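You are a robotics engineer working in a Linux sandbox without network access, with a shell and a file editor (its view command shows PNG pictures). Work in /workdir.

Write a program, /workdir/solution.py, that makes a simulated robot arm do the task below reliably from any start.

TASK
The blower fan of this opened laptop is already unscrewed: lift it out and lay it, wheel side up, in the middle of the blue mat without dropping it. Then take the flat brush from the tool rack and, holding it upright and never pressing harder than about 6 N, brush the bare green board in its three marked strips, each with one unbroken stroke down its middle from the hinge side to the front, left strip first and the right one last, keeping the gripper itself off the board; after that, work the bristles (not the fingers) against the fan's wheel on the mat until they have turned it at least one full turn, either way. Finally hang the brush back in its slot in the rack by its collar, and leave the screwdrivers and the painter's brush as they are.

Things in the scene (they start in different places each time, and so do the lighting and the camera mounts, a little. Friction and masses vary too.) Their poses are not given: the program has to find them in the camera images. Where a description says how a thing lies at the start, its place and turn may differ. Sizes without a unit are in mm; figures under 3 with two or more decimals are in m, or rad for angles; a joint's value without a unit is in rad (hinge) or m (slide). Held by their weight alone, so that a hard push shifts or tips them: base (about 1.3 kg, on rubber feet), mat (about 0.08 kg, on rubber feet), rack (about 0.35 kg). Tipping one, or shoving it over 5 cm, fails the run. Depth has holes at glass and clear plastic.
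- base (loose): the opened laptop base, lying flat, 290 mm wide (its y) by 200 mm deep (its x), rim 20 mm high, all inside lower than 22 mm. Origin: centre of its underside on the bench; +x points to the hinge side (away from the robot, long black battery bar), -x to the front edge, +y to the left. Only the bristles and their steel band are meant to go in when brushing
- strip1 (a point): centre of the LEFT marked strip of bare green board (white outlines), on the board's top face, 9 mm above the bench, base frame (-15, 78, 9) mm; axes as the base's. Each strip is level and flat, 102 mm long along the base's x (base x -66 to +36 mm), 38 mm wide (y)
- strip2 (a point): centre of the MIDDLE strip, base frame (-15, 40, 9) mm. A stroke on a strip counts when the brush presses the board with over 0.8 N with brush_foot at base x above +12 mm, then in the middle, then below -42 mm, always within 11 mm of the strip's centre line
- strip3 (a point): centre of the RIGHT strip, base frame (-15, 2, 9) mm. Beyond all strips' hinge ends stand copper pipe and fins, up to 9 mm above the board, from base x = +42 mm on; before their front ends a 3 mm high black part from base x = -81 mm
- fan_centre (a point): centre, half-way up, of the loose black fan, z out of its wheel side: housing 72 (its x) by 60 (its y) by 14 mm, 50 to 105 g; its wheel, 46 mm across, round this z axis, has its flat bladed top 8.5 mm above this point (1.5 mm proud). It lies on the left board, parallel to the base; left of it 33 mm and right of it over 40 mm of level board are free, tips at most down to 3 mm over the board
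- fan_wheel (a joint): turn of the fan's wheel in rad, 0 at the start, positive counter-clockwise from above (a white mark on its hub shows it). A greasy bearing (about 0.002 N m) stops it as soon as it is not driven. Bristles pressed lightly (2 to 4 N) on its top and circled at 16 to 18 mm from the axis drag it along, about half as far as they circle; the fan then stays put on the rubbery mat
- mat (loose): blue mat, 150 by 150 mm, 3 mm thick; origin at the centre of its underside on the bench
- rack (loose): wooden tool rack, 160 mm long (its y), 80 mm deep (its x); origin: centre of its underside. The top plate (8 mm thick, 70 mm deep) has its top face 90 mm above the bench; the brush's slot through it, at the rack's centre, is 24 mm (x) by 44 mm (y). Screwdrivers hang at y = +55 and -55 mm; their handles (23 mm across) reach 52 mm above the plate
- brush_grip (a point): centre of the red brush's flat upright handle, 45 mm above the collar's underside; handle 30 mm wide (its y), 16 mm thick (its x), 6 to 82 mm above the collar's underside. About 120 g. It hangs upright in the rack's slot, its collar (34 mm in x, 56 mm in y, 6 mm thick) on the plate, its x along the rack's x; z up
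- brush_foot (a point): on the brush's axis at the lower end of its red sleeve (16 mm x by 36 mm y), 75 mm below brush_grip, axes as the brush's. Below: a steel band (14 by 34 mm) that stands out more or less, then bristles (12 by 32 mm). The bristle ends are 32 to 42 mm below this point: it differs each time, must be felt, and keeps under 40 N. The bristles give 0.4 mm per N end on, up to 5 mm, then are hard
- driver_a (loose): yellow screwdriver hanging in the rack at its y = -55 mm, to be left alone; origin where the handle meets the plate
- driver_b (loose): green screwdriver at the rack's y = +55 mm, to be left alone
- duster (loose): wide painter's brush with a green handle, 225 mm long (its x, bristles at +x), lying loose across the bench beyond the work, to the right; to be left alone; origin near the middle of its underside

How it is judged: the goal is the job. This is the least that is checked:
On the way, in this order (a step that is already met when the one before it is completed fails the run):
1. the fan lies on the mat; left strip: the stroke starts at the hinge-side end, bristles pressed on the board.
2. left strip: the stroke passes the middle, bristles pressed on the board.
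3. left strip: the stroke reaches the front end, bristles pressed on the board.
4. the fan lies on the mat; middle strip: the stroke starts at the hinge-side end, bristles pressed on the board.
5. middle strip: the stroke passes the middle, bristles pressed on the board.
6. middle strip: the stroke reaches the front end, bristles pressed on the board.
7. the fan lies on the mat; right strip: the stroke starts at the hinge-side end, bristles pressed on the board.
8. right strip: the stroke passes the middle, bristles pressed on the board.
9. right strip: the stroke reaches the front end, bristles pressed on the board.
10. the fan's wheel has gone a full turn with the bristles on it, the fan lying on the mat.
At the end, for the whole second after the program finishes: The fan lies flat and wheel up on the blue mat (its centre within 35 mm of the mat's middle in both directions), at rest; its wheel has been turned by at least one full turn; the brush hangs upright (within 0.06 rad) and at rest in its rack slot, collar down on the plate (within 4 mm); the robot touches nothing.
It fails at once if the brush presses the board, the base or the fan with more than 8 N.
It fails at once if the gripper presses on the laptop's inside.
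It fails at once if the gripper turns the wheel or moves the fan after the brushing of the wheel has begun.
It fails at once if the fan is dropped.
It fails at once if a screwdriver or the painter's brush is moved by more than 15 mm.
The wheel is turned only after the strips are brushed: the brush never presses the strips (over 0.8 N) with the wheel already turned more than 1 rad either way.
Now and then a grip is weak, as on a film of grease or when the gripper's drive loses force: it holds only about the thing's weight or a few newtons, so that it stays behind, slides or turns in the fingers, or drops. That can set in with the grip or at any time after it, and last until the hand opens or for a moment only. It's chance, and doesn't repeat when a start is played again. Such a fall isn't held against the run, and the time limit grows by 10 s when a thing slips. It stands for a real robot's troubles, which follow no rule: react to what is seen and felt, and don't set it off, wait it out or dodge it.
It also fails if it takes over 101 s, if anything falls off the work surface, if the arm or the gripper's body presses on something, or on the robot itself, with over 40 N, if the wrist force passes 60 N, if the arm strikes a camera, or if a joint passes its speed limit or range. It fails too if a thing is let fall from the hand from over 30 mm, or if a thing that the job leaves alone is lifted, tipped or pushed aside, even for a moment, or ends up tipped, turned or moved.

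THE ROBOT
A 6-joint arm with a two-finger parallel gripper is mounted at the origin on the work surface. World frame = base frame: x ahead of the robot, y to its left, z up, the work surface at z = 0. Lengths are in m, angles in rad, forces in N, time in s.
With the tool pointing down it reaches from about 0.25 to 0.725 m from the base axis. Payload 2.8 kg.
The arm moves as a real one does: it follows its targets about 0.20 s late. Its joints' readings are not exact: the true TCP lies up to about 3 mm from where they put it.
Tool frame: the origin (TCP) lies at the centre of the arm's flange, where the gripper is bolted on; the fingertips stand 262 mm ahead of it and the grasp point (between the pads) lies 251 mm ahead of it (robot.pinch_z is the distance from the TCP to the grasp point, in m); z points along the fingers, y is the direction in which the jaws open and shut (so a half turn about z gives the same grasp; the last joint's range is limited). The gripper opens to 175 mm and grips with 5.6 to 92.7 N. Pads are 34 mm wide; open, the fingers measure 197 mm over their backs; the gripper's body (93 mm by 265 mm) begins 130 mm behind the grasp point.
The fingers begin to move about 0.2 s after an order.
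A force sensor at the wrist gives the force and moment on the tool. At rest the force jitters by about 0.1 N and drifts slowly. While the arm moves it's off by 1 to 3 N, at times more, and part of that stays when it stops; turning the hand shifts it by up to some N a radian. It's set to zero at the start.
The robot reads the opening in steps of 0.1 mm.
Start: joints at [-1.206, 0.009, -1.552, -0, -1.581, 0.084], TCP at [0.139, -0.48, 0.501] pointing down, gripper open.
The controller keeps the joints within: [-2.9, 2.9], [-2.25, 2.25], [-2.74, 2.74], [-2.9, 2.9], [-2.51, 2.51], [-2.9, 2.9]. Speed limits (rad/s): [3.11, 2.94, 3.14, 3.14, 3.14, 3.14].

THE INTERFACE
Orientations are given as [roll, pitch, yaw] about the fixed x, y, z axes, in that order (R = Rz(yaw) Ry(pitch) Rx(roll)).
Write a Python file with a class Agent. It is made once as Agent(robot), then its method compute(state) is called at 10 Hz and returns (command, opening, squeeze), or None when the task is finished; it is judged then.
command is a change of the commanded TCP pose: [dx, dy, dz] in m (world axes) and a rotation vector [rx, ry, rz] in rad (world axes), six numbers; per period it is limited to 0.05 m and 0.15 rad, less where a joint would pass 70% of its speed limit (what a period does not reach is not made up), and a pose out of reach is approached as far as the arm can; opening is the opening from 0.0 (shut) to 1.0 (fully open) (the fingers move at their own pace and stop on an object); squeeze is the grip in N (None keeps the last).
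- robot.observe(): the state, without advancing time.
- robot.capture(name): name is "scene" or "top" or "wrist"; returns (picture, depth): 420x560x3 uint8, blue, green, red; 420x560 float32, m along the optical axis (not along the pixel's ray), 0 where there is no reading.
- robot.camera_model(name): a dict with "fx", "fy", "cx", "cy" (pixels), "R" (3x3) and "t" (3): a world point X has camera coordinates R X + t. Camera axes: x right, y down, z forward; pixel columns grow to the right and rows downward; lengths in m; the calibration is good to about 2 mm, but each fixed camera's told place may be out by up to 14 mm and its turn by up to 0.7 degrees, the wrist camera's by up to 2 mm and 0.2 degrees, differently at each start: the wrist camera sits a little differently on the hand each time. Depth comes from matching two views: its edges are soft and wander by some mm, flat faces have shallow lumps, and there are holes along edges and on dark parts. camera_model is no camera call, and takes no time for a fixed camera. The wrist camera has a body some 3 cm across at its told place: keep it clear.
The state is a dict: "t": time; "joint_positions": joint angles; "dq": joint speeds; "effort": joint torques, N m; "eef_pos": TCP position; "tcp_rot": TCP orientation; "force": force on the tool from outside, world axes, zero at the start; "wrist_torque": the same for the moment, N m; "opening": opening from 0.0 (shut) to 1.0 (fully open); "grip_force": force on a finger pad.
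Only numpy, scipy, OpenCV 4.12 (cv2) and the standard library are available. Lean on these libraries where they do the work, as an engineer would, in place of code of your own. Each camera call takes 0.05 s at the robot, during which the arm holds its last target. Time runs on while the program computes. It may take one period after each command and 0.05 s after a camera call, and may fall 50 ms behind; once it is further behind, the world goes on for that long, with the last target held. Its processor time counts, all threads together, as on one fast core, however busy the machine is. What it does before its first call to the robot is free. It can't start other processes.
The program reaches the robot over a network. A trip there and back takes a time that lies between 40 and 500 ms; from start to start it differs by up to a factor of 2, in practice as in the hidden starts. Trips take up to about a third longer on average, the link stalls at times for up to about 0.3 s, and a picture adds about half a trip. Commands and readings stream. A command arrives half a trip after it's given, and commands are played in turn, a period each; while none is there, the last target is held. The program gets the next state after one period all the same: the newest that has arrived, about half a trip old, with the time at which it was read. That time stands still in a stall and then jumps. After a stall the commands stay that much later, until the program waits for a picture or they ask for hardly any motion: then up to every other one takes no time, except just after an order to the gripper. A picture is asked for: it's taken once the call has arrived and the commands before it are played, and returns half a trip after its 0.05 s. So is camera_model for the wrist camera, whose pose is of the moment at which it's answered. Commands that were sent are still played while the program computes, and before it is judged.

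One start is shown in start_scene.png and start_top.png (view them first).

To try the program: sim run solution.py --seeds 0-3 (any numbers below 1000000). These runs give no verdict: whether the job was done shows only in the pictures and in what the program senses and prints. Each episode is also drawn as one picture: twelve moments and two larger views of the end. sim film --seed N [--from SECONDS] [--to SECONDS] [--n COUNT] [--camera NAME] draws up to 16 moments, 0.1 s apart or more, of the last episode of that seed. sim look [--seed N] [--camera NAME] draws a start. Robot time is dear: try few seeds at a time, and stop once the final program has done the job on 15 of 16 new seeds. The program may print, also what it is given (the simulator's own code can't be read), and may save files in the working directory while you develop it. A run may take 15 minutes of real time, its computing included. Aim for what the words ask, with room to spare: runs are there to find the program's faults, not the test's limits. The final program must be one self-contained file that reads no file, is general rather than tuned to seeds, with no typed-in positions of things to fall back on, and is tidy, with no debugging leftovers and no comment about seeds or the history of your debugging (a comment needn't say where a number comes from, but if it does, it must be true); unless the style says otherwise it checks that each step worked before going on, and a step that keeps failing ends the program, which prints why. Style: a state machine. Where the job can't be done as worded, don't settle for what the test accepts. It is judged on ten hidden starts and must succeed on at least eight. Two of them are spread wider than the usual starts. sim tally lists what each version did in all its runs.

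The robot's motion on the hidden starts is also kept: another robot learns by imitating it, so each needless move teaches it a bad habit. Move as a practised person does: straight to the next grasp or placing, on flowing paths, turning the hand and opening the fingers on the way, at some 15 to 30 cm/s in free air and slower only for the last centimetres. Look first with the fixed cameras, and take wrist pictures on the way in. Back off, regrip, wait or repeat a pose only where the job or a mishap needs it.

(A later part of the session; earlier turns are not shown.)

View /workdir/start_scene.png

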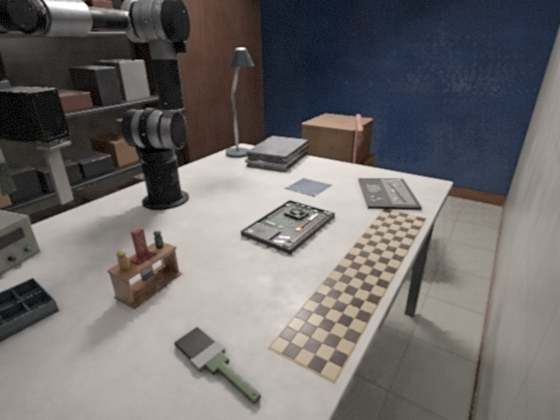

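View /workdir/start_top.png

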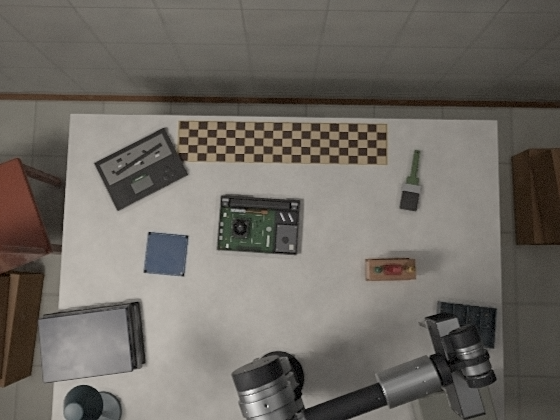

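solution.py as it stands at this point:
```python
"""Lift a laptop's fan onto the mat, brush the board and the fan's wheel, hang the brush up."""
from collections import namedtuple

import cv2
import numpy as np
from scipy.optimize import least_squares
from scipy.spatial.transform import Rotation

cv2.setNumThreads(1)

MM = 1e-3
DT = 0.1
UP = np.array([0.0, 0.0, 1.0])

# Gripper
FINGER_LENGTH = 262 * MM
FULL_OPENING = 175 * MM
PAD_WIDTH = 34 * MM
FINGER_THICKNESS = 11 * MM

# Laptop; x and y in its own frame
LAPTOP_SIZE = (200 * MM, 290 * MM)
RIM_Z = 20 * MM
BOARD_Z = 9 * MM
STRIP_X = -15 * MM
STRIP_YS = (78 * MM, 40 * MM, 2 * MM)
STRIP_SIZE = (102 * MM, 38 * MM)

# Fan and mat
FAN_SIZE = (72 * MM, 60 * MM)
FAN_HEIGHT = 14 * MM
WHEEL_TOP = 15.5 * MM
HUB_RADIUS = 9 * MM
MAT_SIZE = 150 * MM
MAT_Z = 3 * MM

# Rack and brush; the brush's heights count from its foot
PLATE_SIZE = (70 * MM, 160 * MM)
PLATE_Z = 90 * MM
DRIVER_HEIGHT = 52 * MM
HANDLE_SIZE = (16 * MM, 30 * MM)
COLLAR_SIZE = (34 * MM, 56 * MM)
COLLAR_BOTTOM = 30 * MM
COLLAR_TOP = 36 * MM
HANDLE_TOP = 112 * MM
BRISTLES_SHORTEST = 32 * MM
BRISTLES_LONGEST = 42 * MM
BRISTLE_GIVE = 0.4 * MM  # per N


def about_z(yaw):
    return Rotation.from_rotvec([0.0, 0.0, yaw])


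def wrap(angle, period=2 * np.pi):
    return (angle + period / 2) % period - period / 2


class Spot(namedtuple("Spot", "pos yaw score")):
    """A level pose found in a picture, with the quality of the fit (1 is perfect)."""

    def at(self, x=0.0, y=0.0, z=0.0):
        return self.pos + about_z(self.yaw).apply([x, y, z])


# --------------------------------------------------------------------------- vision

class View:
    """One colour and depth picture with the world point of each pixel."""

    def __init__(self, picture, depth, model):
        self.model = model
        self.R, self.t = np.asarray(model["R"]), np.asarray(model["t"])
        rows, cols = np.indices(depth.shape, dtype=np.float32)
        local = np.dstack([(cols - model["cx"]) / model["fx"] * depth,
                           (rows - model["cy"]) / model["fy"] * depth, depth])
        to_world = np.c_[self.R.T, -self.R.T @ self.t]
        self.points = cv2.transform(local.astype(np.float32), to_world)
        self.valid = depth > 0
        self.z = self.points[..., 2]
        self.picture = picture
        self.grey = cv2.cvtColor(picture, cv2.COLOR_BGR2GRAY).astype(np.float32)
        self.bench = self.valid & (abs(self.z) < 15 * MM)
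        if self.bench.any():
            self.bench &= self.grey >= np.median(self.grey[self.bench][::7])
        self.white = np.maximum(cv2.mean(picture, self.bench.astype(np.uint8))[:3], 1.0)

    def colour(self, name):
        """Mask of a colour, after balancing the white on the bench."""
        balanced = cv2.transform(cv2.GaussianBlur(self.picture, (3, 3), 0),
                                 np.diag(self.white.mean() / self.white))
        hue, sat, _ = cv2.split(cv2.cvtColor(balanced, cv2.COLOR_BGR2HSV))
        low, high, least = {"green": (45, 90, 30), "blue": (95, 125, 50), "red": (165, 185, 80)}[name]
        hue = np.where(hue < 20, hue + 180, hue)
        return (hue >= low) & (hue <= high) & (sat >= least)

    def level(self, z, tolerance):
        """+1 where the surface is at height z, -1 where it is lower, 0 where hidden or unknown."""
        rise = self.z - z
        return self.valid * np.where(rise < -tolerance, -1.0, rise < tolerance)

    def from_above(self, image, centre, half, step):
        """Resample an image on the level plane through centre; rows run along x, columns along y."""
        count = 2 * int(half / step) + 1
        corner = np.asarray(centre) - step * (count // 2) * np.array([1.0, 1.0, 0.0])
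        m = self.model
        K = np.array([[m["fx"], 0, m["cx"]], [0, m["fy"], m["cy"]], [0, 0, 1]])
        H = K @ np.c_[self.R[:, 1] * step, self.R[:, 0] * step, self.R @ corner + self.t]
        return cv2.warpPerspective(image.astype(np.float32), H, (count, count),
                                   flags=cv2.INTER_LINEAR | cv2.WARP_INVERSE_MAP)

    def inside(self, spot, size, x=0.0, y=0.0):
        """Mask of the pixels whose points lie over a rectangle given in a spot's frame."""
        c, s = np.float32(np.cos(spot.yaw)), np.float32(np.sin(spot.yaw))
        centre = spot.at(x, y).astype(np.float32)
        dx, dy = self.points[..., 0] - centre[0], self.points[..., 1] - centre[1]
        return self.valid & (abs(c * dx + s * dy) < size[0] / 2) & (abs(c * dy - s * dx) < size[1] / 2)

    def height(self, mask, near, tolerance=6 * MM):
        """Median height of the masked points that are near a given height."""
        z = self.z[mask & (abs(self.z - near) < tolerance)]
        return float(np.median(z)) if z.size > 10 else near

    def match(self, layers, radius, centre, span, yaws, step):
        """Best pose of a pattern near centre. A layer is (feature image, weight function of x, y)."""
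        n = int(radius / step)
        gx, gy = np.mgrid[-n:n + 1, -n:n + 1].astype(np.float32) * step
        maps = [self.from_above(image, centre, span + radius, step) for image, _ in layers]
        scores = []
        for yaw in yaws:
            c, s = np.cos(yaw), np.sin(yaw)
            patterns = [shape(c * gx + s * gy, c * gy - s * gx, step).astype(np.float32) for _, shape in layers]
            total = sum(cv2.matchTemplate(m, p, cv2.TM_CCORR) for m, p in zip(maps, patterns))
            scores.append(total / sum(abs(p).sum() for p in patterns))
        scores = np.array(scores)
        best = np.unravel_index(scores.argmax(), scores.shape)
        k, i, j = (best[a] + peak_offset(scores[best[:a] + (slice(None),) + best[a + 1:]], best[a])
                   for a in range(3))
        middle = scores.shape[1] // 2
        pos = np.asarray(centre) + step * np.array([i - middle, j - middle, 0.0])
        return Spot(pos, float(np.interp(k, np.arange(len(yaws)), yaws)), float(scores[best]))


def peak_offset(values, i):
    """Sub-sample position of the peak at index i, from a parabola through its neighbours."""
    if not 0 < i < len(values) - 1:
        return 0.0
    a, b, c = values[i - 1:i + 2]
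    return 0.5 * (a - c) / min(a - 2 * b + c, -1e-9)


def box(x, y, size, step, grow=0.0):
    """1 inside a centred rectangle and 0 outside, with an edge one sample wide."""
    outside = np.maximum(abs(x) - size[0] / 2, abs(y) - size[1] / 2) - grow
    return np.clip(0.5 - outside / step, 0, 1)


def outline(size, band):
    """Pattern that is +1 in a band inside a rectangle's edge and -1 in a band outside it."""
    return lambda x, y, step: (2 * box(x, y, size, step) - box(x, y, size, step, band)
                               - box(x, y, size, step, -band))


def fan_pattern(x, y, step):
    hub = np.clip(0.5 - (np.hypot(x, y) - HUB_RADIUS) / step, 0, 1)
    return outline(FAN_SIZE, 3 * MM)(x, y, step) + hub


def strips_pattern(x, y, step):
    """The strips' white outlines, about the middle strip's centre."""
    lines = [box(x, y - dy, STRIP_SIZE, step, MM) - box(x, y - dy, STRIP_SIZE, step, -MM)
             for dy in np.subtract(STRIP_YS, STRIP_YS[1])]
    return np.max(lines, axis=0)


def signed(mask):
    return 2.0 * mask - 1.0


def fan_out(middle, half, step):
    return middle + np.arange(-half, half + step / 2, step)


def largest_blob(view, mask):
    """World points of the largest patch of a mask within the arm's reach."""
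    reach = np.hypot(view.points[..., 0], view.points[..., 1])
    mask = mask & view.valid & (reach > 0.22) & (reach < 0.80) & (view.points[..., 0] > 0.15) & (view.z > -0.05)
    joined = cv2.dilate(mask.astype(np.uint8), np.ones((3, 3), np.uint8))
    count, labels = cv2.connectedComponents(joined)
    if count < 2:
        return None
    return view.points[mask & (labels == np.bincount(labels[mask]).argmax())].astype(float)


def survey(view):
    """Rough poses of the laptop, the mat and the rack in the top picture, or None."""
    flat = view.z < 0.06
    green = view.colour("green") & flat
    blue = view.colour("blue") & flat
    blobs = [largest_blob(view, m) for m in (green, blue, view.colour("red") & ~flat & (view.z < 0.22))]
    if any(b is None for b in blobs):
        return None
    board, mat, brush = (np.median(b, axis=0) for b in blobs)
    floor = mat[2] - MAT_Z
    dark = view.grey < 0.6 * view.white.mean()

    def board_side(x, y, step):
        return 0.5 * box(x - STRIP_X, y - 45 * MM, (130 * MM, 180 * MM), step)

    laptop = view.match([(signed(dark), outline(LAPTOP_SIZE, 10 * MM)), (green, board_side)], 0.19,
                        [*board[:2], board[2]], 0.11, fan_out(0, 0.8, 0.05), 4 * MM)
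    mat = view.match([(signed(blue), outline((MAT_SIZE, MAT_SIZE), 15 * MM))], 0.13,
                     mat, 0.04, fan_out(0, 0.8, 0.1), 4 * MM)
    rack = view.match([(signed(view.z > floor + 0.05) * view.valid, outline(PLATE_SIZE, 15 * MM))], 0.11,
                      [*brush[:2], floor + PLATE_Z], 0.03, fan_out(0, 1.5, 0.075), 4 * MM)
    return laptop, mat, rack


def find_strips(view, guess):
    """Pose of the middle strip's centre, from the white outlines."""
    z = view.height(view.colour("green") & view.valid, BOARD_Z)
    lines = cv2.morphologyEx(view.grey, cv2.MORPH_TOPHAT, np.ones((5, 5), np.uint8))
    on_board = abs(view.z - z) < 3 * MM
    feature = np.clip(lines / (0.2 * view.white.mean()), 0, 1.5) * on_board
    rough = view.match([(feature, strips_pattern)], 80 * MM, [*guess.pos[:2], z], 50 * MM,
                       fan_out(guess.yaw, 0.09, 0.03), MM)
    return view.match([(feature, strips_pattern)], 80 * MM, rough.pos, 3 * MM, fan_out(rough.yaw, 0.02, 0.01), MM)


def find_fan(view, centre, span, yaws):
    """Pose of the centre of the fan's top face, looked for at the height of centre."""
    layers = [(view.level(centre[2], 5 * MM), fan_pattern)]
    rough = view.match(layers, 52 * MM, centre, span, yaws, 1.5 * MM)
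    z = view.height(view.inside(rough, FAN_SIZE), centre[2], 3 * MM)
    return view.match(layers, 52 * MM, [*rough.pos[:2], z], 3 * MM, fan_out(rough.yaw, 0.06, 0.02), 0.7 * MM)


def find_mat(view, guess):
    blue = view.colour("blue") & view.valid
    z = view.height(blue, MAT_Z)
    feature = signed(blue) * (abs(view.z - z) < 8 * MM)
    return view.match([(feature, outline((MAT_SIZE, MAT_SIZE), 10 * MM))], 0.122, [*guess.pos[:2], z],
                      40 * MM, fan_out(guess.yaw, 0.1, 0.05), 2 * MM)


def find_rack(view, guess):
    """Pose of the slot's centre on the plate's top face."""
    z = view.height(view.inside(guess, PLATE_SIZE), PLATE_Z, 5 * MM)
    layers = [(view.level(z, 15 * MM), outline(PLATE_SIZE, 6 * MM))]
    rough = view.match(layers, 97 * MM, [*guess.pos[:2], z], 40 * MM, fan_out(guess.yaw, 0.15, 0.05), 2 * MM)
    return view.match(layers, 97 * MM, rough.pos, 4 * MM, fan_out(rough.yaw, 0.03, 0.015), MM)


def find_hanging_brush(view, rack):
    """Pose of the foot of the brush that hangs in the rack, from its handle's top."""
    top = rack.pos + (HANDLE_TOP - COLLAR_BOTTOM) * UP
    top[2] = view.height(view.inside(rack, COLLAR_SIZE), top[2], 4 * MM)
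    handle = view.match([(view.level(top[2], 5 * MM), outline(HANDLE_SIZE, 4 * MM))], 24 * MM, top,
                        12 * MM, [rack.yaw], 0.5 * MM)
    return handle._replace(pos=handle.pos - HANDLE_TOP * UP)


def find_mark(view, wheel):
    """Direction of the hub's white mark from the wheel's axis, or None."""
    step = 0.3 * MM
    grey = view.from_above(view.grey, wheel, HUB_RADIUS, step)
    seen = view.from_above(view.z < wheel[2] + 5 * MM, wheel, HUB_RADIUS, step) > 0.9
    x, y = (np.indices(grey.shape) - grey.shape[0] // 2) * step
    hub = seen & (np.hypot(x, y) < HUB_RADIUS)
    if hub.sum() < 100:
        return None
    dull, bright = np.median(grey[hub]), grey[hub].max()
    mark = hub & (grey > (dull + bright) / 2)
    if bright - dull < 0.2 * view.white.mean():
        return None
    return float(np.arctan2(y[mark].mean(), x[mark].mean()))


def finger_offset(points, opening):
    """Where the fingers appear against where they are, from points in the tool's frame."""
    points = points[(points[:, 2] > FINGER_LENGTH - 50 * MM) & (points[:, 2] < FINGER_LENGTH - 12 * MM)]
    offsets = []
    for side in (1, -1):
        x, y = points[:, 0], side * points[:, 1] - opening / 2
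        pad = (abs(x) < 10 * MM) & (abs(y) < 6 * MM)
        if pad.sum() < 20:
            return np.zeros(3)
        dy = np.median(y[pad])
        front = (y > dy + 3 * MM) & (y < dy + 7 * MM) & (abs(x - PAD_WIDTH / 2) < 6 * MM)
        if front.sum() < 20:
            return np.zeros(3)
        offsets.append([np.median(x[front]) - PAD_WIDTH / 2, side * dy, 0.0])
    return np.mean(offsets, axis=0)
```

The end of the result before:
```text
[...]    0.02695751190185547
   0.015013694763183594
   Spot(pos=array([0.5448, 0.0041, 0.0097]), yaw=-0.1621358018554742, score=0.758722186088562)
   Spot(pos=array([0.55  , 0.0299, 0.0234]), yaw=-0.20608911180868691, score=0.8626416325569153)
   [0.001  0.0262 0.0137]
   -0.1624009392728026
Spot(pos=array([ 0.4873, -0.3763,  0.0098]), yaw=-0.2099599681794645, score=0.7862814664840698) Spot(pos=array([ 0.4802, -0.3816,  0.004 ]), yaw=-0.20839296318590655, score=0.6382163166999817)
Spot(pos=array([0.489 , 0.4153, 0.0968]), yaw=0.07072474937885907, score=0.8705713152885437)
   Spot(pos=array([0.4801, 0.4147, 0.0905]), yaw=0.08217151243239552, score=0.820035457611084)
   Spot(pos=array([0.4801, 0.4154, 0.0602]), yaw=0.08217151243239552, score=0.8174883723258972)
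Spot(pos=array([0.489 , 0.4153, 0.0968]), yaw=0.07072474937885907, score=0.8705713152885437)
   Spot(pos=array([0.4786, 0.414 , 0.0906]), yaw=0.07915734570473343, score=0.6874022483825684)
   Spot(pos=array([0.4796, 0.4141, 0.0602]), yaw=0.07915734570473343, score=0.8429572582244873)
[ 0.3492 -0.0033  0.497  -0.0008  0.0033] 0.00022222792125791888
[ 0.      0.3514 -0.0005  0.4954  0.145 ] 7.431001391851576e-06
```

```bash
cd /workdir; cp solution.py part1.py; cat > part2.py <<'E'


def find_held_brush(points, red):
    """Foot position and tilt of the brush in the hand's frame, or None.

    The side profile of the handle and the collar is fitted to the red points between the pads.
    """
    x, y, z = np.moveaxis(points, -1, 0)
    seen = points[red & (abs(y) < 8 * MM) & (abs(x) < 60 * MM) & (z > -70 * MM) & (z < 100 * MM)][:, ::2]
    if len(seen) < 200:
        return None
    top = np.median(seen[seen[:, 1] > np.percentile(seen[:, 1], 90)], axis=0)
    seen = seen[::len(seen) // 400 + 1].astype(float)
    half, collar = HANDLE_SIZE[0] / 2, COLLAR_SIZE[0] / 2
    corners = np.array([[-half, HANDLE_TOP], [half, HANDLE_TOP], [half, COLLAR_TOP],
                        [collar, COLLAR_TOP], [collar, COLLAR_BOTTOM]])
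    starts, edges = corners[:-1], np.diff(corners, axis=0)

    def turned(tilt):
        return np.array([[np.cos(tilt), np.sin(tilt)], [-np.sin(tilt), np.cos(tilt)]])

    def misfit(pose):
        local = ((seen - pose[:2]) @ turned(pose[2]) + corners[0] * [0, 1])[:, None] - starts
        along = np.clip((local * edges).sum(-1) / (edges ** 2).sum(-1), 0, 1)
        return np.linalg.norm(local - along[..., None] * edges, axis=-1).min(axis=1)

    fits = [least_squares(misfit, [*top, tilt], loss="cauchy", f_scale=MM, x_scale=[MM, MM, 0.02], max_nfev=25)
            for tilt in (-0.25, 0.0, 0.25)]
    fit = min(fits, key=lambda f: f.cost)
    if np.median(fit.fun) > 1.5 * MM:
        return None
    foot = fit.x[:2] - turned(fit.x[2]) @ [0.0, HANDLE_TOP]
    return np.array([foot[0], 0.0, foot[1]]), float(fit.x[2])


# --------------------------------------------------------------------------- motion

FAST = 0.30
BRISK = 0.12
CAREFUL = 0.04
ACCELERATION = 0.5
TURN_RATE = 1.2
FLIP = Rotation.from_rotvec([np.pi, 0.0, 0.0])

Leg = namedtuple("Leg", "end speed blend", defaults=(FAST, 0.0))
Reading = namedtuple("Reading", "t pos force")


class Mishap(Exception):
    """Something went wrong; `state` is the state that deals with it, or None to give up."""

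    def __init__(self, why, state=None):
        super().__init__(why)
        self.state = state


def timed_path(start, legs, acceleration=ACCELERATION, least_time=0.0):
    """One point per period along straight legs with rounded corners, from rest to rest.

    Returns the points and, for each, how many legs have been covered.
    """
    corners = np.array([start] + [leg.end for leg in legs], float)
    lengths = np.maximum(np.linalg.norm(np.diff(corners, axis=0), axis=1), 1e-9)
    at = np.r_[0.0, np.cumsum(lengths)]
    s = np.linspace(0, at[-1], max(int(at[-1] / (0.25 * MM)), 8))
    path = np.column_stack([np.interp(s, at, axis) for axis in corners.T])
    for i, leg in enumerate(legs[:-1], 1):
        blend = min(leg.blend, lengths[i - 1] * (1.0 if i == 1 else 0.5),
                    lengths[i] * (1.0 if i == len(legs) - 1 else 0.5))
        near = abs(s - at[i]) < blend
        if near.any():
            bend = (corners[i + 1] - corners[i]) / lengths[i] - (corners[i] - corners[i - 1]) / lengths[i - 1]
            path[near] += np.outer((blend - abs(s[near] - at[i])) ** 2 / (4 * blend), bend)
    covered = np.interp(s, at, np.arange(len(at)))
    steps = np.diff(path, axis=0)
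    ds = np.maximum(np.linalg.norm(steps, axis=1), 1e-12)
    curvature = np.linalg.norm(np.diff(steps / ds[:, None], axis=0), axis=1) / ds[1:]
    limit = np.array([leg.speed for leg in legs])[np.minimum(covered.astype(int), len(legs) - 1)] ** 2
    limit[1:-1] = np.minimum(limit[1:-1], 2 * acceleration / np.maximum(curvature, 1e-6))
    limit[[0, -1]] = 0.0
    gain = 2 * acceleration * np.r_[0.0, np.cumsum(ds)]
    speed = np.sqrt(np.maximum(np.minimum(np.minimum.accumulate(limit - gain) + gain,
                                          np.minimum.accumulate((limit + gain)[::-1])[::-1] - gain), 0))
    times = np.r_[0.0, np.cumsum(2 * ds / np.maximum(speed[1:] + speed[:-1], 1e-9))]
    ticks = np.linspace(0, times[-1], int(np.ceil(max(times[-1], least_time, DT) / DT)) + 1)[1:]
    return (np.column_stack([np.interp(ticks, times, axis) for axis in path.T]),
            np.interp(ticks, times, covered))


class Arm:
    """Moves the hand frame: origin between the fingertips, z up the fingers, y along the jaws' travel.

    The motion methods are generators that yield one command per period.
    """

    def __init__(self, robot):
        self.robot = robot
        self.history = []
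        self.update(robot.observe())
        self.pos, self.rot = self.seen_pos, self.seen_rot
        self.jaws, self.squeeze = self.gap, None
        self.held = None
        self.lens = robot.camera_model("wrist")
        R, t = np.asarray(self.lens["R"]), np.asarray(self.lens["t"])
        self.camera_rot = self.rot.inv().as_matrix() @ R.T
        self.camera_pos = self.rot.inv().apply(-R.T @ t - self.pos)
        self.camera_checked = False

    def update(self, state):
        self.state = state
        self.seen_rot = Rotation.from_euler("xyz", state["tcp_rot"]) * FLIP
        self.seen_pos = state["eef_pos"] - self.seen_rot.apply(FINGER_LENGTH * UP)
        self.force = np.asarray(state["force"])
        self.gap = state["opening"] * FULL_OPENING
        if not self.history or state["t"] > self.history[-1].t:
            self.history.append(Reading(state["t"], self.seen_pos, self.force))

    def go(self, pos, rot=None):
        """The command that takes the target to this pose; first checks that the load is still held."""
        if self.held and self.gap < self.held[0] - 4 * MM:
            recovery, self.held = self.held[1], None
            raise Mishap("the grip was lost", recovery)
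        rot = self.rot if rot is None else rot
        shift = pos + rot.apply(FINGER_LENGTH * UP) - self.pos - self.rot.apply(FINGER_LENGTH * UP)
        turn = (rot * self.rot.inv()).as_rotvec()
        self.pos, self.rot = np.array(pos), rot
        return np.r_[shift, turn], float(np.clip(self.jaws / FULL_OPENING, 0, 1)), self.squeeze

    def wait(self, seconds, until=lambda: False):
        for _ in range(round(seconds / DT)):
            if until():
                return True
            yield self.go(self.pos)
        return until()

    def arrive(self, tolerance=0.6 * MM):
        """Wait until the readings show the hand at its target."""
        yield from self.wait(2.0, lambda: np.linalg.norm(self.seen_pos - self.pos) < tolerance)

    def glide(self, legs, rot=None, turn=(0, 1), jaws=None, push_limit=None):
        """Follow the legs, turning between the given corners and setting the jaws as the turn begins.

        Stops and returns False if the hand is pushed up by more than push_limit.
        """
        first, rest_force = self.rot, self.force[2]
        swing = np.zeros(3) if rot is None else (rot * first.inv()).as_rotvec()
        points, covered = timed_path(self.pos, legs, least_time=1.5 * np.linalg.norm(swing) / TURN_RATE)
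        turning = np.cumsum((covered > turn[0]) & (np.r_[0.0, covered[:-1]] < turn[1]))
        for point, u in zip(points, turning / max(turning[-1], 1)):
            if push_limit and self.force[2] - rest_force > push_limit:
                yield self.go(self.seen_pos + MM * UP)
                return False
            if jaws is not None and u > 0:
                self.jaws = jaws
            yield self.go(point, Rotation.from_rotvec(swing * u * u * (3 - 2 * u)) * first)
        return True

    def grip(self, width, squeeze, recovery):
        """Close on a thing of this width; True if it is held. Losing it later leads to `recovery`."""
        self.jaws, self.squeeze = 0.0, squeeze
        gaps = []

        def closed():
            gaps.append(self.gap)
            stopped = len(gaps) > 1 and abs(gaps[-1] - gaps[-2]) < 0.3 * MM
            return self.gap < width - 4 * MM or (stopped and self.state["grip_force"] > 0.5 * squeeze)

        yield from self.wait(2.5, closed)
        if abs(self.gap - width) > 3 * MM:
            return False
        self.held = (width, recovery)
        return True

    def release(self, jaws):
        self.held, self.jaws = None, jaws
        clear = min(self.gap + 3 * MM, jaws - MM)
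        yield from self.wait(2.5, lambda: self.gap > clear)

    def look(self):
        """Let the arm come to rest and take a wrist picture."""
        yield from self.wait(0.3)
        picture, depth = self.robot.capture("wrist")
        self.update(self.robot.observe())
        view = self.view_from_hand(picture, depth)
        if not self.camera_checked:
            self.camera_pos = self.camera_pos - finger_offset(self.in_hand(view)[view.valid], self.gap)
            self.camera_checked = True
            view = self.view_from_hand(picture, depth)
        return view

    def view_from_hand(self, picture, depth):
        R = (self.seen_rot.as_matrix() @ self.camera_rot).T
        centre = self.seen_pos + self.seen_rot.apply(self.camera_pos)
        return View(picture, depth, dict(self.lens, R=R, t=-R @ centre))

    def in_hand(self, view):
        """The points of the picture just taken, in the hand's frame."""
        back = self.seen_rot.inv().as_matrix()
        return cv2.transform(view.points, np.c_[back, -back @ self.seen_pos])


PRESS = 3.0


class Touch:
    """Keeps the bristles pressed on a level surface.

    `level` is the hand's height at first touch. Each reading of height and force gives it anew,
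    whatever the reading's age, so the link's delay cannot make the pressing oscillate.
    """

    LEAD = 1.4 * MM
    FEEL_SPEED = 6 * MM
    SUNK = PRESS * BRISTLE_GIVE

    def __init__(self, arm):
        self.arm = arm
        self.level = None
        self.zero = 0.0
        self.read = 0

    def feel(self, depth, slant):
        """Descend until the bristles touch, never far ahead of the readings; False if they don't.

        `slant` is the sideways travel per unit of descent.
        """
        arm = self.arm
        yield from arm.arrive()
        start, first = arm.pos, len(arm.history) - 1
        while arm.seen_pos[2] > start[2] - depth:
            free = [r.force[2] for r in arm.history[first:]]
            self.zero = np.median(free[:max(len(free) - 3, 3)])
            force = arm.force[2] - self.zero
            if force > 0.8 and free[-2] - self.zero > 0.3 or force > 1.5:
                self.level = arm.seen_pos[2] + force * BRISTLE_GIVE
                self.read = len(arm.history)
                return True
            lowest = arm.seen_pos[2] + max(force, 0) * BRISTLE_GIVE - self.LEAD
            down = np.clip(arm.pos[2] - lowest, 0, self.FEEL_SPEED * DT)
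            yield arm.go(arm.pos + down * (slant - UP))
        return False

    def follow(self, points):
        """Run through points whose heights count from the level, which is tracked meanwhile."""
        for point in points:
            for reading in self.arm.history[self.read:]:
                force = reading.force[2] - self.zero
                error = reading.pos[2] + force * BRISTLE_GIVE - self.level
                if force > PRESS + 2:
                    self.level += 0.6 * error
                elif reading.pos[2] < self.level - self.SUNK / 2:
                    self.level += 0.2 * error
            self.read = len(self.arm.history)
            yield self.arm.go(point + self.level * UP)

    def here(self):
        return self.arm.pos - self.level * UP


# --------------------------------------------------------------------------- the job

FAN_JAWS = FAN_SIZE[1] + 18 * MM
BRUSH_JAWS = HANDLE_SIZE[1] + 14 * MM
FAN_SQUEEZE = 35.0
BRUSH_SQUEEZE = 60.0
TIPS_OVER_BOARD = 5.5 * MM
TIPS_OVER_COLLAR = 3.5 * MM
CLEAR_OF_RACK = PLATE_Z + HANDLE_TOP - COLLAR_BOTTOM + 35 * MM
STROKE_FROM, STROKE_TO = 46 * MM, -45 * MM  # along a strip, from its centre
STROKE_SPEED = 0.06
CIRCLE_RADIUS = 17 * MM
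CIRCLE_SPEED = 0.045
WHEEL_TURNS = 1.25
MAX_MISHAPS = 3


class Agent:
    """A state machine: each state is a generator that yields commands and returns the next state."""

    def __init__(self, robot):
        self.robot = robot
        self.arm = Arm(robot)
        self.touch = Touch(self.arm)
        self.mat = self.rack = self.strips = self.fan = self.wheel = None
        self.foot, self.tilt = None, 0.0
        self.strips_done = 0
        self.turned, self.circled, self.mark = 0.0, 0.0, None
        self.commands = self.run()

    def compute(self, state):
        self.arm.update(state)
        return next(self.commands, None)

    def run(self):
        state, mishaps = self.survey, {}
        while state:
            try:
                state = yield from state()
            except Mishap as mishap:
                name = state.__name__
                mishaps[name] = mishaps.get(name, 0) + 1
                print(f"{self.arm.state['t']:.1f} s, {name}: {mishap}")
                if mishap.state is None or mishaps[name] > MAX_MISHAPS:
                    print(f"giving up in {name}: {mishap}")
                    return
                state = mishap.state
        print("done")

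    # ---- the fan

    def survey(self):
        view = View(*self.robot.capture("top"), self.robot.camera_model("top"))
        found = survey(view)
        if found is None or min(spot.score for spot in found) < 0.4:
            yield from self.arm.wait(DT)
            raise Mishap("the laptop, the mat or the rack is not in the top picture", self.survey)
        laptop, self.mat, self.rack = found
        self.strips = laptop._replace(pos=laptop.at(STRIP_X, STRIP_YS[1]))
        return self.find_laptop

    def find_laptop(self):
        arm = self.arm
        over = at_height(self.strips.at(-25 * MM, 20 * MM), 0.12)
        yield from arm.glide(self.around_rack(over), about_z(self.strips.yaw), (0, 9), FAN_JAWS)
        view = yield from arm.look()
        strips = find_strips(view, self.strips)
        if strips.score < 0.45:
            raise Mishap("the strips' outlines are not seen", self.find_laptop)
        shift = strips.pos - self.strips.pos
        self.mat, self.rack = (spot._replace(pos=spot.pos + shift) for spot in (self.mat, self.rack))
        self.strips = strips
        self.fan = find_fan(view, strips.at(0, 20 * MM, FAN_HEIGHT), 50 * MM, fan_out(strips.yaw, 0.2, 0.05))
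        if self.fan.score < 0.5:
            raise Mishap("the fan is not seen on the board", self.find_laptop)
        return self.grasp_fan

    def grasp_fan(self):
        arm = self.arm
        tips = self.fan.at(z=TIPS_OVER_BOARD - FAN_HEIGHT)
        yield from arm.glide([Leg(tips + 45 * MM * UP, FAST, 20 * MM), Leg(tips + 12 * MM * UP, BRISK),
                              Leg(tips, CAREFUL)], about_z(self.fan.yaw), jaws=FAN_JAWS)
        if not (yield from arm.grip(FAN_SIZE[1], FAN_SQUEEZE, self.recover_fan)):
            raise Mishap("the fan is not between the fingers", self.recover_fan)
        return self.lay_fan

    def lay_fan(self):
        arm = self.arm
        height = max(arm.pos[2] + 35 * MM, 50 * MM)
        yield from arm.glide([Leg(at_height(arm.pos, height), BRISK, 15 * MM), Leg(at_height(self.mat.pos, height))])
        view = yield from arm.look()
        mat = find_mat(view, self.mat)
        if mat.score < 0.2:
            raise Mishap("the mat is not seen", self.lay_fan)
        self.mat = mat
        yaw = arm.rot.as_euler("xyz")[2]
        held = find_fan(view, arm.seen_pos + (FAN_HEIGHT - TIPS_OVER_BOARD) * UP, 12 * MM, [yaw])
        self.fan = Spot(mat.at(z=FAN_HEIGHT), yaw, 1.0)
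        tips = self.fan.pos + arm.seen_pos - held.pos
        yield from arm.glide([Leg(tips + 8 * MM * UP, BRISK, 5 * MM), Leg(tips, CAREFUL / 2)], push_limit=8.0)
        yield from arm.wait(0.2)
        yield from arm.release(FAN_JAWS)
        return self.grasp_brush

    def recover_fan(self):
        yield from self.arm.wait(1.0)
        raise Mishap("no recovery")

    # ---- the brush

    def grasp_brush(self):
        arm = self.arm
        over = at_height(self.rack.at(-25 * MM), CLEAR_OF_RACK)
        legs = [Leg(arm.pos + 50 * MM * UP, FAST, 30 * MM)] + self.around_rack(over, arm.pos + 50 * MM * UP)
        yield from arm.glide(legs, about_z(self.rack.yaw), (1, 9), BRUSH_JAWS)
        view = yield from arm.look()
        rack = find_rack(view, self.rack)
        brush = find_hanging_brush(view, rack)
        if min(rack.score, brush.score) < 0.45:
            raise Mishap("the brush is not seen in the rack", self.grasp_brush)
        self.rack = rack
        tips = brush.at(z=COLLAR_TOP + TIPS_OVER_COLLAR)
        legs = [Leg(brush.at(z=HANDLE_TOP + 18 * MM), BRISK, 10 * MM), Leg(tips + 10 * MM * UP, BRISK), Leg(tips, CAREFUL)]
        reached = yield from arm.glide(legs, about_z(rack.yaw), push_limit=10.0)
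        if not reached or not (yield from arm.grip(HANDLE_SIZE[1], BRUSH_SQUEEZE, self.recover_brush)):
            raise Mishap("the brush's handle is not between the fingers", self.recover_brush)
        self.foot, self.tilt = -(COLLAR_TOP + TIPS_OVER_COLLAR) * UP, 0.0
        return self.feel_board

    def recover_brush(self):
        yield from self.arm.wait(1.0)
        raise Mishap("no recovery")

    def upright(self, yaw):
        """The hand's turn that holds the brush upright at this yaw."""
        return about_z(yaw) * Rotation.from_rotvec([0.0, -self.tilt, 0.0])

    def hand_for(self, foot, yaw):
        return foot - self.upright(yaw).apply(self.foot)

    def check_brush(self):
        """Take a wrist picture and measure how the brush sits in the hand."""
        view = yield from self.arm.look()
        held = find_held_brush(self.arm.in_hand(view), view.colour("red") & view.valid)
        if held is None:
            raise Mishap("the brush is not seen in the hand", self.recover_brush)
        self.foot, self.tilt = held
        return view

    def on_strip(self, index, along, height=0.0):
        """The hand's position that puts the brush's foot over a strip, at a height over the board."""
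        return self.hand_for(self.strips.at(along, STRIP_YS[index] - STRIP_YS[1], height), self.strips.yaw)

    def feel_board(self):
        arm, yaw = self.arm, self.strips.yaw
        over = self.on_strip(self.strips_done, STROKE_FROM + 15 * MM, BRISTLES_LONGEST + 45 * MM)
        yield from arm.glide(self.carry(over), self.upright(yaw), (1, 9))
        yield from self.check_brush()
        hover = self.on_strip(self.strips_done, STROKE_FROM, BRISTLES_LONGEST + 2 * MM)
        yield from arm.glide([Leg(hover + 12 * MM * UP, BRISK, 6 * MM), Leg(hover, CAREFUL)], self.upright(yaw))
        depth = BRISTLES_LONGEST - BRISTLES_SHORTEST + 5 * MM
        if not (yield from self.touch.feel(depth, about_z(yaw).apply([-0.6, 0, 0]))):
            raise Mishap("the board is not felt", self.feel_board)
        return self.stroke

    def stroke(self):
        arm, touch, index = self.arm, self.touch, self.strips_done
        first = len(arm.history)

        def point(strip, along, height):
            return at_height(self.on_strip(strip, along), height)

        here = about_z(-self.strips.yaw).apply(arm.pos - point(index, 0, 0))[0]
        landed = here - (9 * MM if touch.here()[2] > 0 else 3 * MM)
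        legs = [Leg(point(index, landed, -touch.SUNK), 0.018, 1.5 * MM),
                Leg(point(index, STROKE_TO + 3 * MM, -touch.SUNK), STROKE_SPEED, 2 * MM),
                Leg(point(index, STROKE_TO - 6 * MM, 8 * MM), STROKE_SPEED, 4 * MM)]
        yield from touch.follow(timed_path(touch.here(), legs, 0.15)[0])
        if index + 1 < len(STRIP_YS):
            yield from arm.glide([Leg(point(index + 1, STROKE_FROM - 25 * MM, touch.level + 10 * MM), 0.2, 15 * MM),
                                  Leg(point(index + 1, STROKE_FROM, touch.level + 3 * MM), BRISK)])
        self.strips_done += 1
        return self.stroke if self.strips_done < len(STRIP_YS) else self.feel_wheel

    # ---- the wheel

    def on_circle(self, angle, height=0.0):
        """The hand's position at an angle round the wheel; at 0 the brush leaves the hub in view."""
        offset = about_z(self.wheel.yaw + angle).apply([-CIRCLE_RADIUS, 0.0, height])
        return self.hand_for(self.wheel.pos + offset, self.wheel.yaw)

    def feel_wheel(self):
        arm, yaw = self.arm, self.strips.yaw
        bristles = self.touch.level - self.on_strip(0, 0)[2]
        over = self.hand_for(self.fan.at(-45 * MM, 0, bristles + 30 * MM), yaw)
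        yield from arm.glide(self.carry(over))
        view = yield from self.check_brush()
        fan = find_fan(view, self.fan.pos, 30 * MM, fan_out(self.fan.yaw, 0.2, 0.05))
        if fan.score < 0.4:
            raise Mishap("the fan is not seen on the mat", self.feel_wheel)
        self.fan = fan
        self.wheel = Spot(fan.at(z=WHEEL_TOP - FAN_HEIGHT), yaw, fan.score)
        self.mark = find_mark(view, self.wheel.pos)
        hover = self.on_circle(0, bristles + 3 * MM)
        yield from arm.glide([Leg(hover + 10 * MM * UP, BRISK, 6 * MM), Leg(hover, CAREFUL)], self.upright(yaw))
        if not (yield from self.touch.feel(7 * MM, np.zeros(3))):
            raise Mishap("the wheel is not felt", self.feel_wheel)
        return self.turn_wheel

    def turn_wheel(self):
        arm, touch = self.arm, self.touch
        circles = 1 if not self.circled else 2
        angles = np.linspace(0, 2 * np.pi * circles, 36 * circles + 1)[1:]
        legs = [Leg(at_height(self.on_circle(a), -touch.SUNK), CIRCLE_SPEED, 2 * MM) for a in angles]
        yield from touch.follow(timed_path(touch.here(), legs, 0.1)[0])
        view = yield from self.check_brush()
        mark = find_mark(view, self.wheel.pos)
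        print("mark", self.mark, mark)
        self.circled += circles
        return self.turn_wheel if self.circled < 3 else self.hang_brush

    # ---- putting the brush away

    def hang_brush(self):
        arm, yaw = self.arm, self.rack.yaw
        over = self.hand_for(self.rack.at(z=BRISTLES_LONGEST + 20 * MM), yaw)
        yield from arm.glide(self.carry(over), self.upright(yaw), (1, 9))
        view = yield from self.check_brush()
        seat = self.hand_for(self.rack.at(z=-COLLAR_BOTTOM), yaw)
        above = self.hand_for(self.rack.at(z=BRISTLES_LONGEST + 8 * MM), yaw)
        legs = [Leg(above, BRISK, 4 * MM), Leg(seat + 8 * MM * UP, 0.08), Leg(seat, CAREFUL / 2)]
        if not (yield from arm.glide(legs, self.upright(yaw), push_limit=6.0)):
            raise Mishap("the brush does not go into the slot", self.hang_brush)
        yield from arm.wait(0.2)
        yield from arm.release(BRUSH_JAWS)
        yield from arm.glide([Leg(at_height(arm.pos, CLEAR_OF_RACK))])
        view = yield from arm.look()
        print(find_hanging_brush(view, self.rack), self.rack)
        return None

    # ---- paths

    def around_rack(self, goal, start=None, height=CLEAR_OF_RACK, margin=0.15):
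        """Legs to the goal that keep the hand at this height wherever it is near the rack."""
        start = self.arm.pos if start is None else start
        line = np.linspace(start, goal, 60)
        near = np.flatnonzero(np.linalg.norm((line - self.rack.pos)[:, :2], axis=1) < margin)
        vias = [line[i] for i in near[[0, -1]] if 0 < i < 59] if near.size else []
        return [Leg(at_height(via, height), FAST, 50 * MM) for via in vias if via[2] < height] + [Leg(goal)]

    def carry(self, goal):
        """Legs that take the brush straight up, over the laptop and the screwdrivers, to the goal."""
        start = self.arm.pos
        hang = BRISTLES_LONGEST - self.foot[2]
        high = PLATE_Z + DRIVER_HEIGHT + hang + 12 * MM
        from_rack, to_rack = (np.linalg.norm((p - self.rack.pos)[:2]) < 60 * MM for p in (start, goal))
        if from_rack and to_rack:
            return [Leg(at_height(start, goal[2]), BRISK, 5 * MM), Leg(goal, BRISK)]
        lifted = at_height(start, max(start[2], high + 5 * MM if from_rack else hang + 50 * MM))
        legs = [Leg(lifted, 0.2, 35 * MM if from_rack else 20 * MM)]
        if to_rack:
            return legs + self.around_rack(at_height(goal, high + 5 * MM), lifted, high, 0.11)[:-1] + [
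                Leg(at_height(goal, high + 5 * MM), FAST, 25 * MM), Leg(goal, BRISK)]
        return legs + self.around_rack(goal, lifted, high, 0.11)


def at_height(point, z):
    return np.array([point[0], point[1], z])
E
python3 - <<'E'
s=open('/workdir/part1.py').read()
s=s.replace('''from points in the tool's frame."""
    points = points[(points[:, 2] > FINGER_LENGTH - 50 * MM) & (points[:, 2] < FINGER_LENGTH - 12 * MM)]''','''from points in the hand's frame."""
    points = points[(points[:, 2] > 12 * MM) & (points[:, 2] < 50 * MM)]''')
open('/workdir/solution.py','w').write(s+open('/workdir/part2.py').read())
E
cat > devtail.py <<'E'


import pickle, time as _time
_Agent = Agent
class _Rob:
    def __init__(s, r): s.r=r; s.pics=[]
    def __getattr__(s,n): return getattr(s.r,n)
    def capture(s,n):
        o=s.r.capture(n); s.pics.append((n,o,s.r.observe())); return o
_views=[]
_V=View.__init__
def _vi(s,p,d,m): _V(s,p,d,m); _views.append((p,d,m)) if not (_views and _views[-1][0] is p and _views.pop() is None) else None
View.__init__=_vi
def _wrapf(name):
    f=globals()[name]
    def g(*a,**k):
        r=f(*a,**k); _notes.append((name,r)); return r
    globals()[name]=g
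_notes=[]
for _n in [n for n in list(globals()) if n.startswith('find_') or n in('finger_offset',)]: _wrapf(_n)
class Agent(_Agent):
    def __init__(s, robot):
        s.rob=_Rob(robot); s.log=[]; s.last=None; s.states=[]
        super().__init__(s.rob)
    def save(s):
        k=s.strips.pos if s.strips else np.zeros(3)
        if not hasattr(s,'fn'):
            s.fn='/workdir/d/%s_%d.pkl'%(TAG,int(_time.time()*1e3)%10**7); print('LOG',s.fn)
        pickle.dump(dict(log=s.log,views=_views,pics=[(p[0],p[2]) for p in s.rob.pics],notes=[(n,tuple(r) if isinstance(r,tuple) else r) for n,r in _notes],states=s.states),open(s.fn,'wb'))
    def compute(s,st):
        try: c=super().compute(st)
        except Exception:
            s.save(); raise
        fr=s.commands.gi_frame
        name=fr.f_locals['state'].__name__ if fr else 'end'
        if name!=s.last: s.states.append((round(st['t'],1),name)); s.last=name
        s.log.append(dict(st=st,pos=s.arm.pos.copy(),seen=s.arm.seen_pos,name=name,level=s.touch.level,zero=s.touch.zero,jaws=s.arm.jaws))
        if c is None or st['t']>100: 
            s.save(); print(' '.join('%s:%s'%x for x in s.states))
        elif len(s.log)%100==0 and SAVE_OFTEN: s.save()
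        return c
E
cat > dev.sh <<'E'
#!/bin/bash
# dev.sh TAG SEEDS [extra.py]
cd /workdir; (cat solution.py; echo "TAG='$1'; SAVE_OFTEN=${OFTEN:-0}"; cat devtail.py; [ -n "$3" ] && cat $3) > dev.py; sim run dev.py --seeds $2
E
chmod +x dev.sh; OFTEN=1 ./dev.sh a 1
```

```text
seed 1: ran (56.51 s, 0.18 s of it while the program computed)
  peaks (forces smoothed over 0.04 s; joint_speed as a share of its limit): {'wrist_N': 7.02, 'joint_speed': 0.27}
  printed:
    LOG /workdir/d/a_392185.pkl
    mark 0.19198944808526666 2.9907165476488764
    mark 0.19198944808526666 1.1772424272752144
    Spot(pos=array([ 0.47253729, -0.31710631,  0.06200397]), yaw=-0.0260334118129694, score=0.8088259100914001) Spot(pos=array([ 0.47175489, -0.31716556,  0.09210914]), yaw=-0.0260334118129694, score=0.892530083656311)
    done
    0.1:find_laptop 4.0:grasp_fan 6.2:lay_fan 9.8:grasp_brush 15.5:feel_board 23.5:stroke 32.7:feel_wheel 38.0:turn_wheel 47.1:hang_brush 54.9:end
seed 1 drawn, picture: /workdir/pics/film_7_1.png
1 run
```

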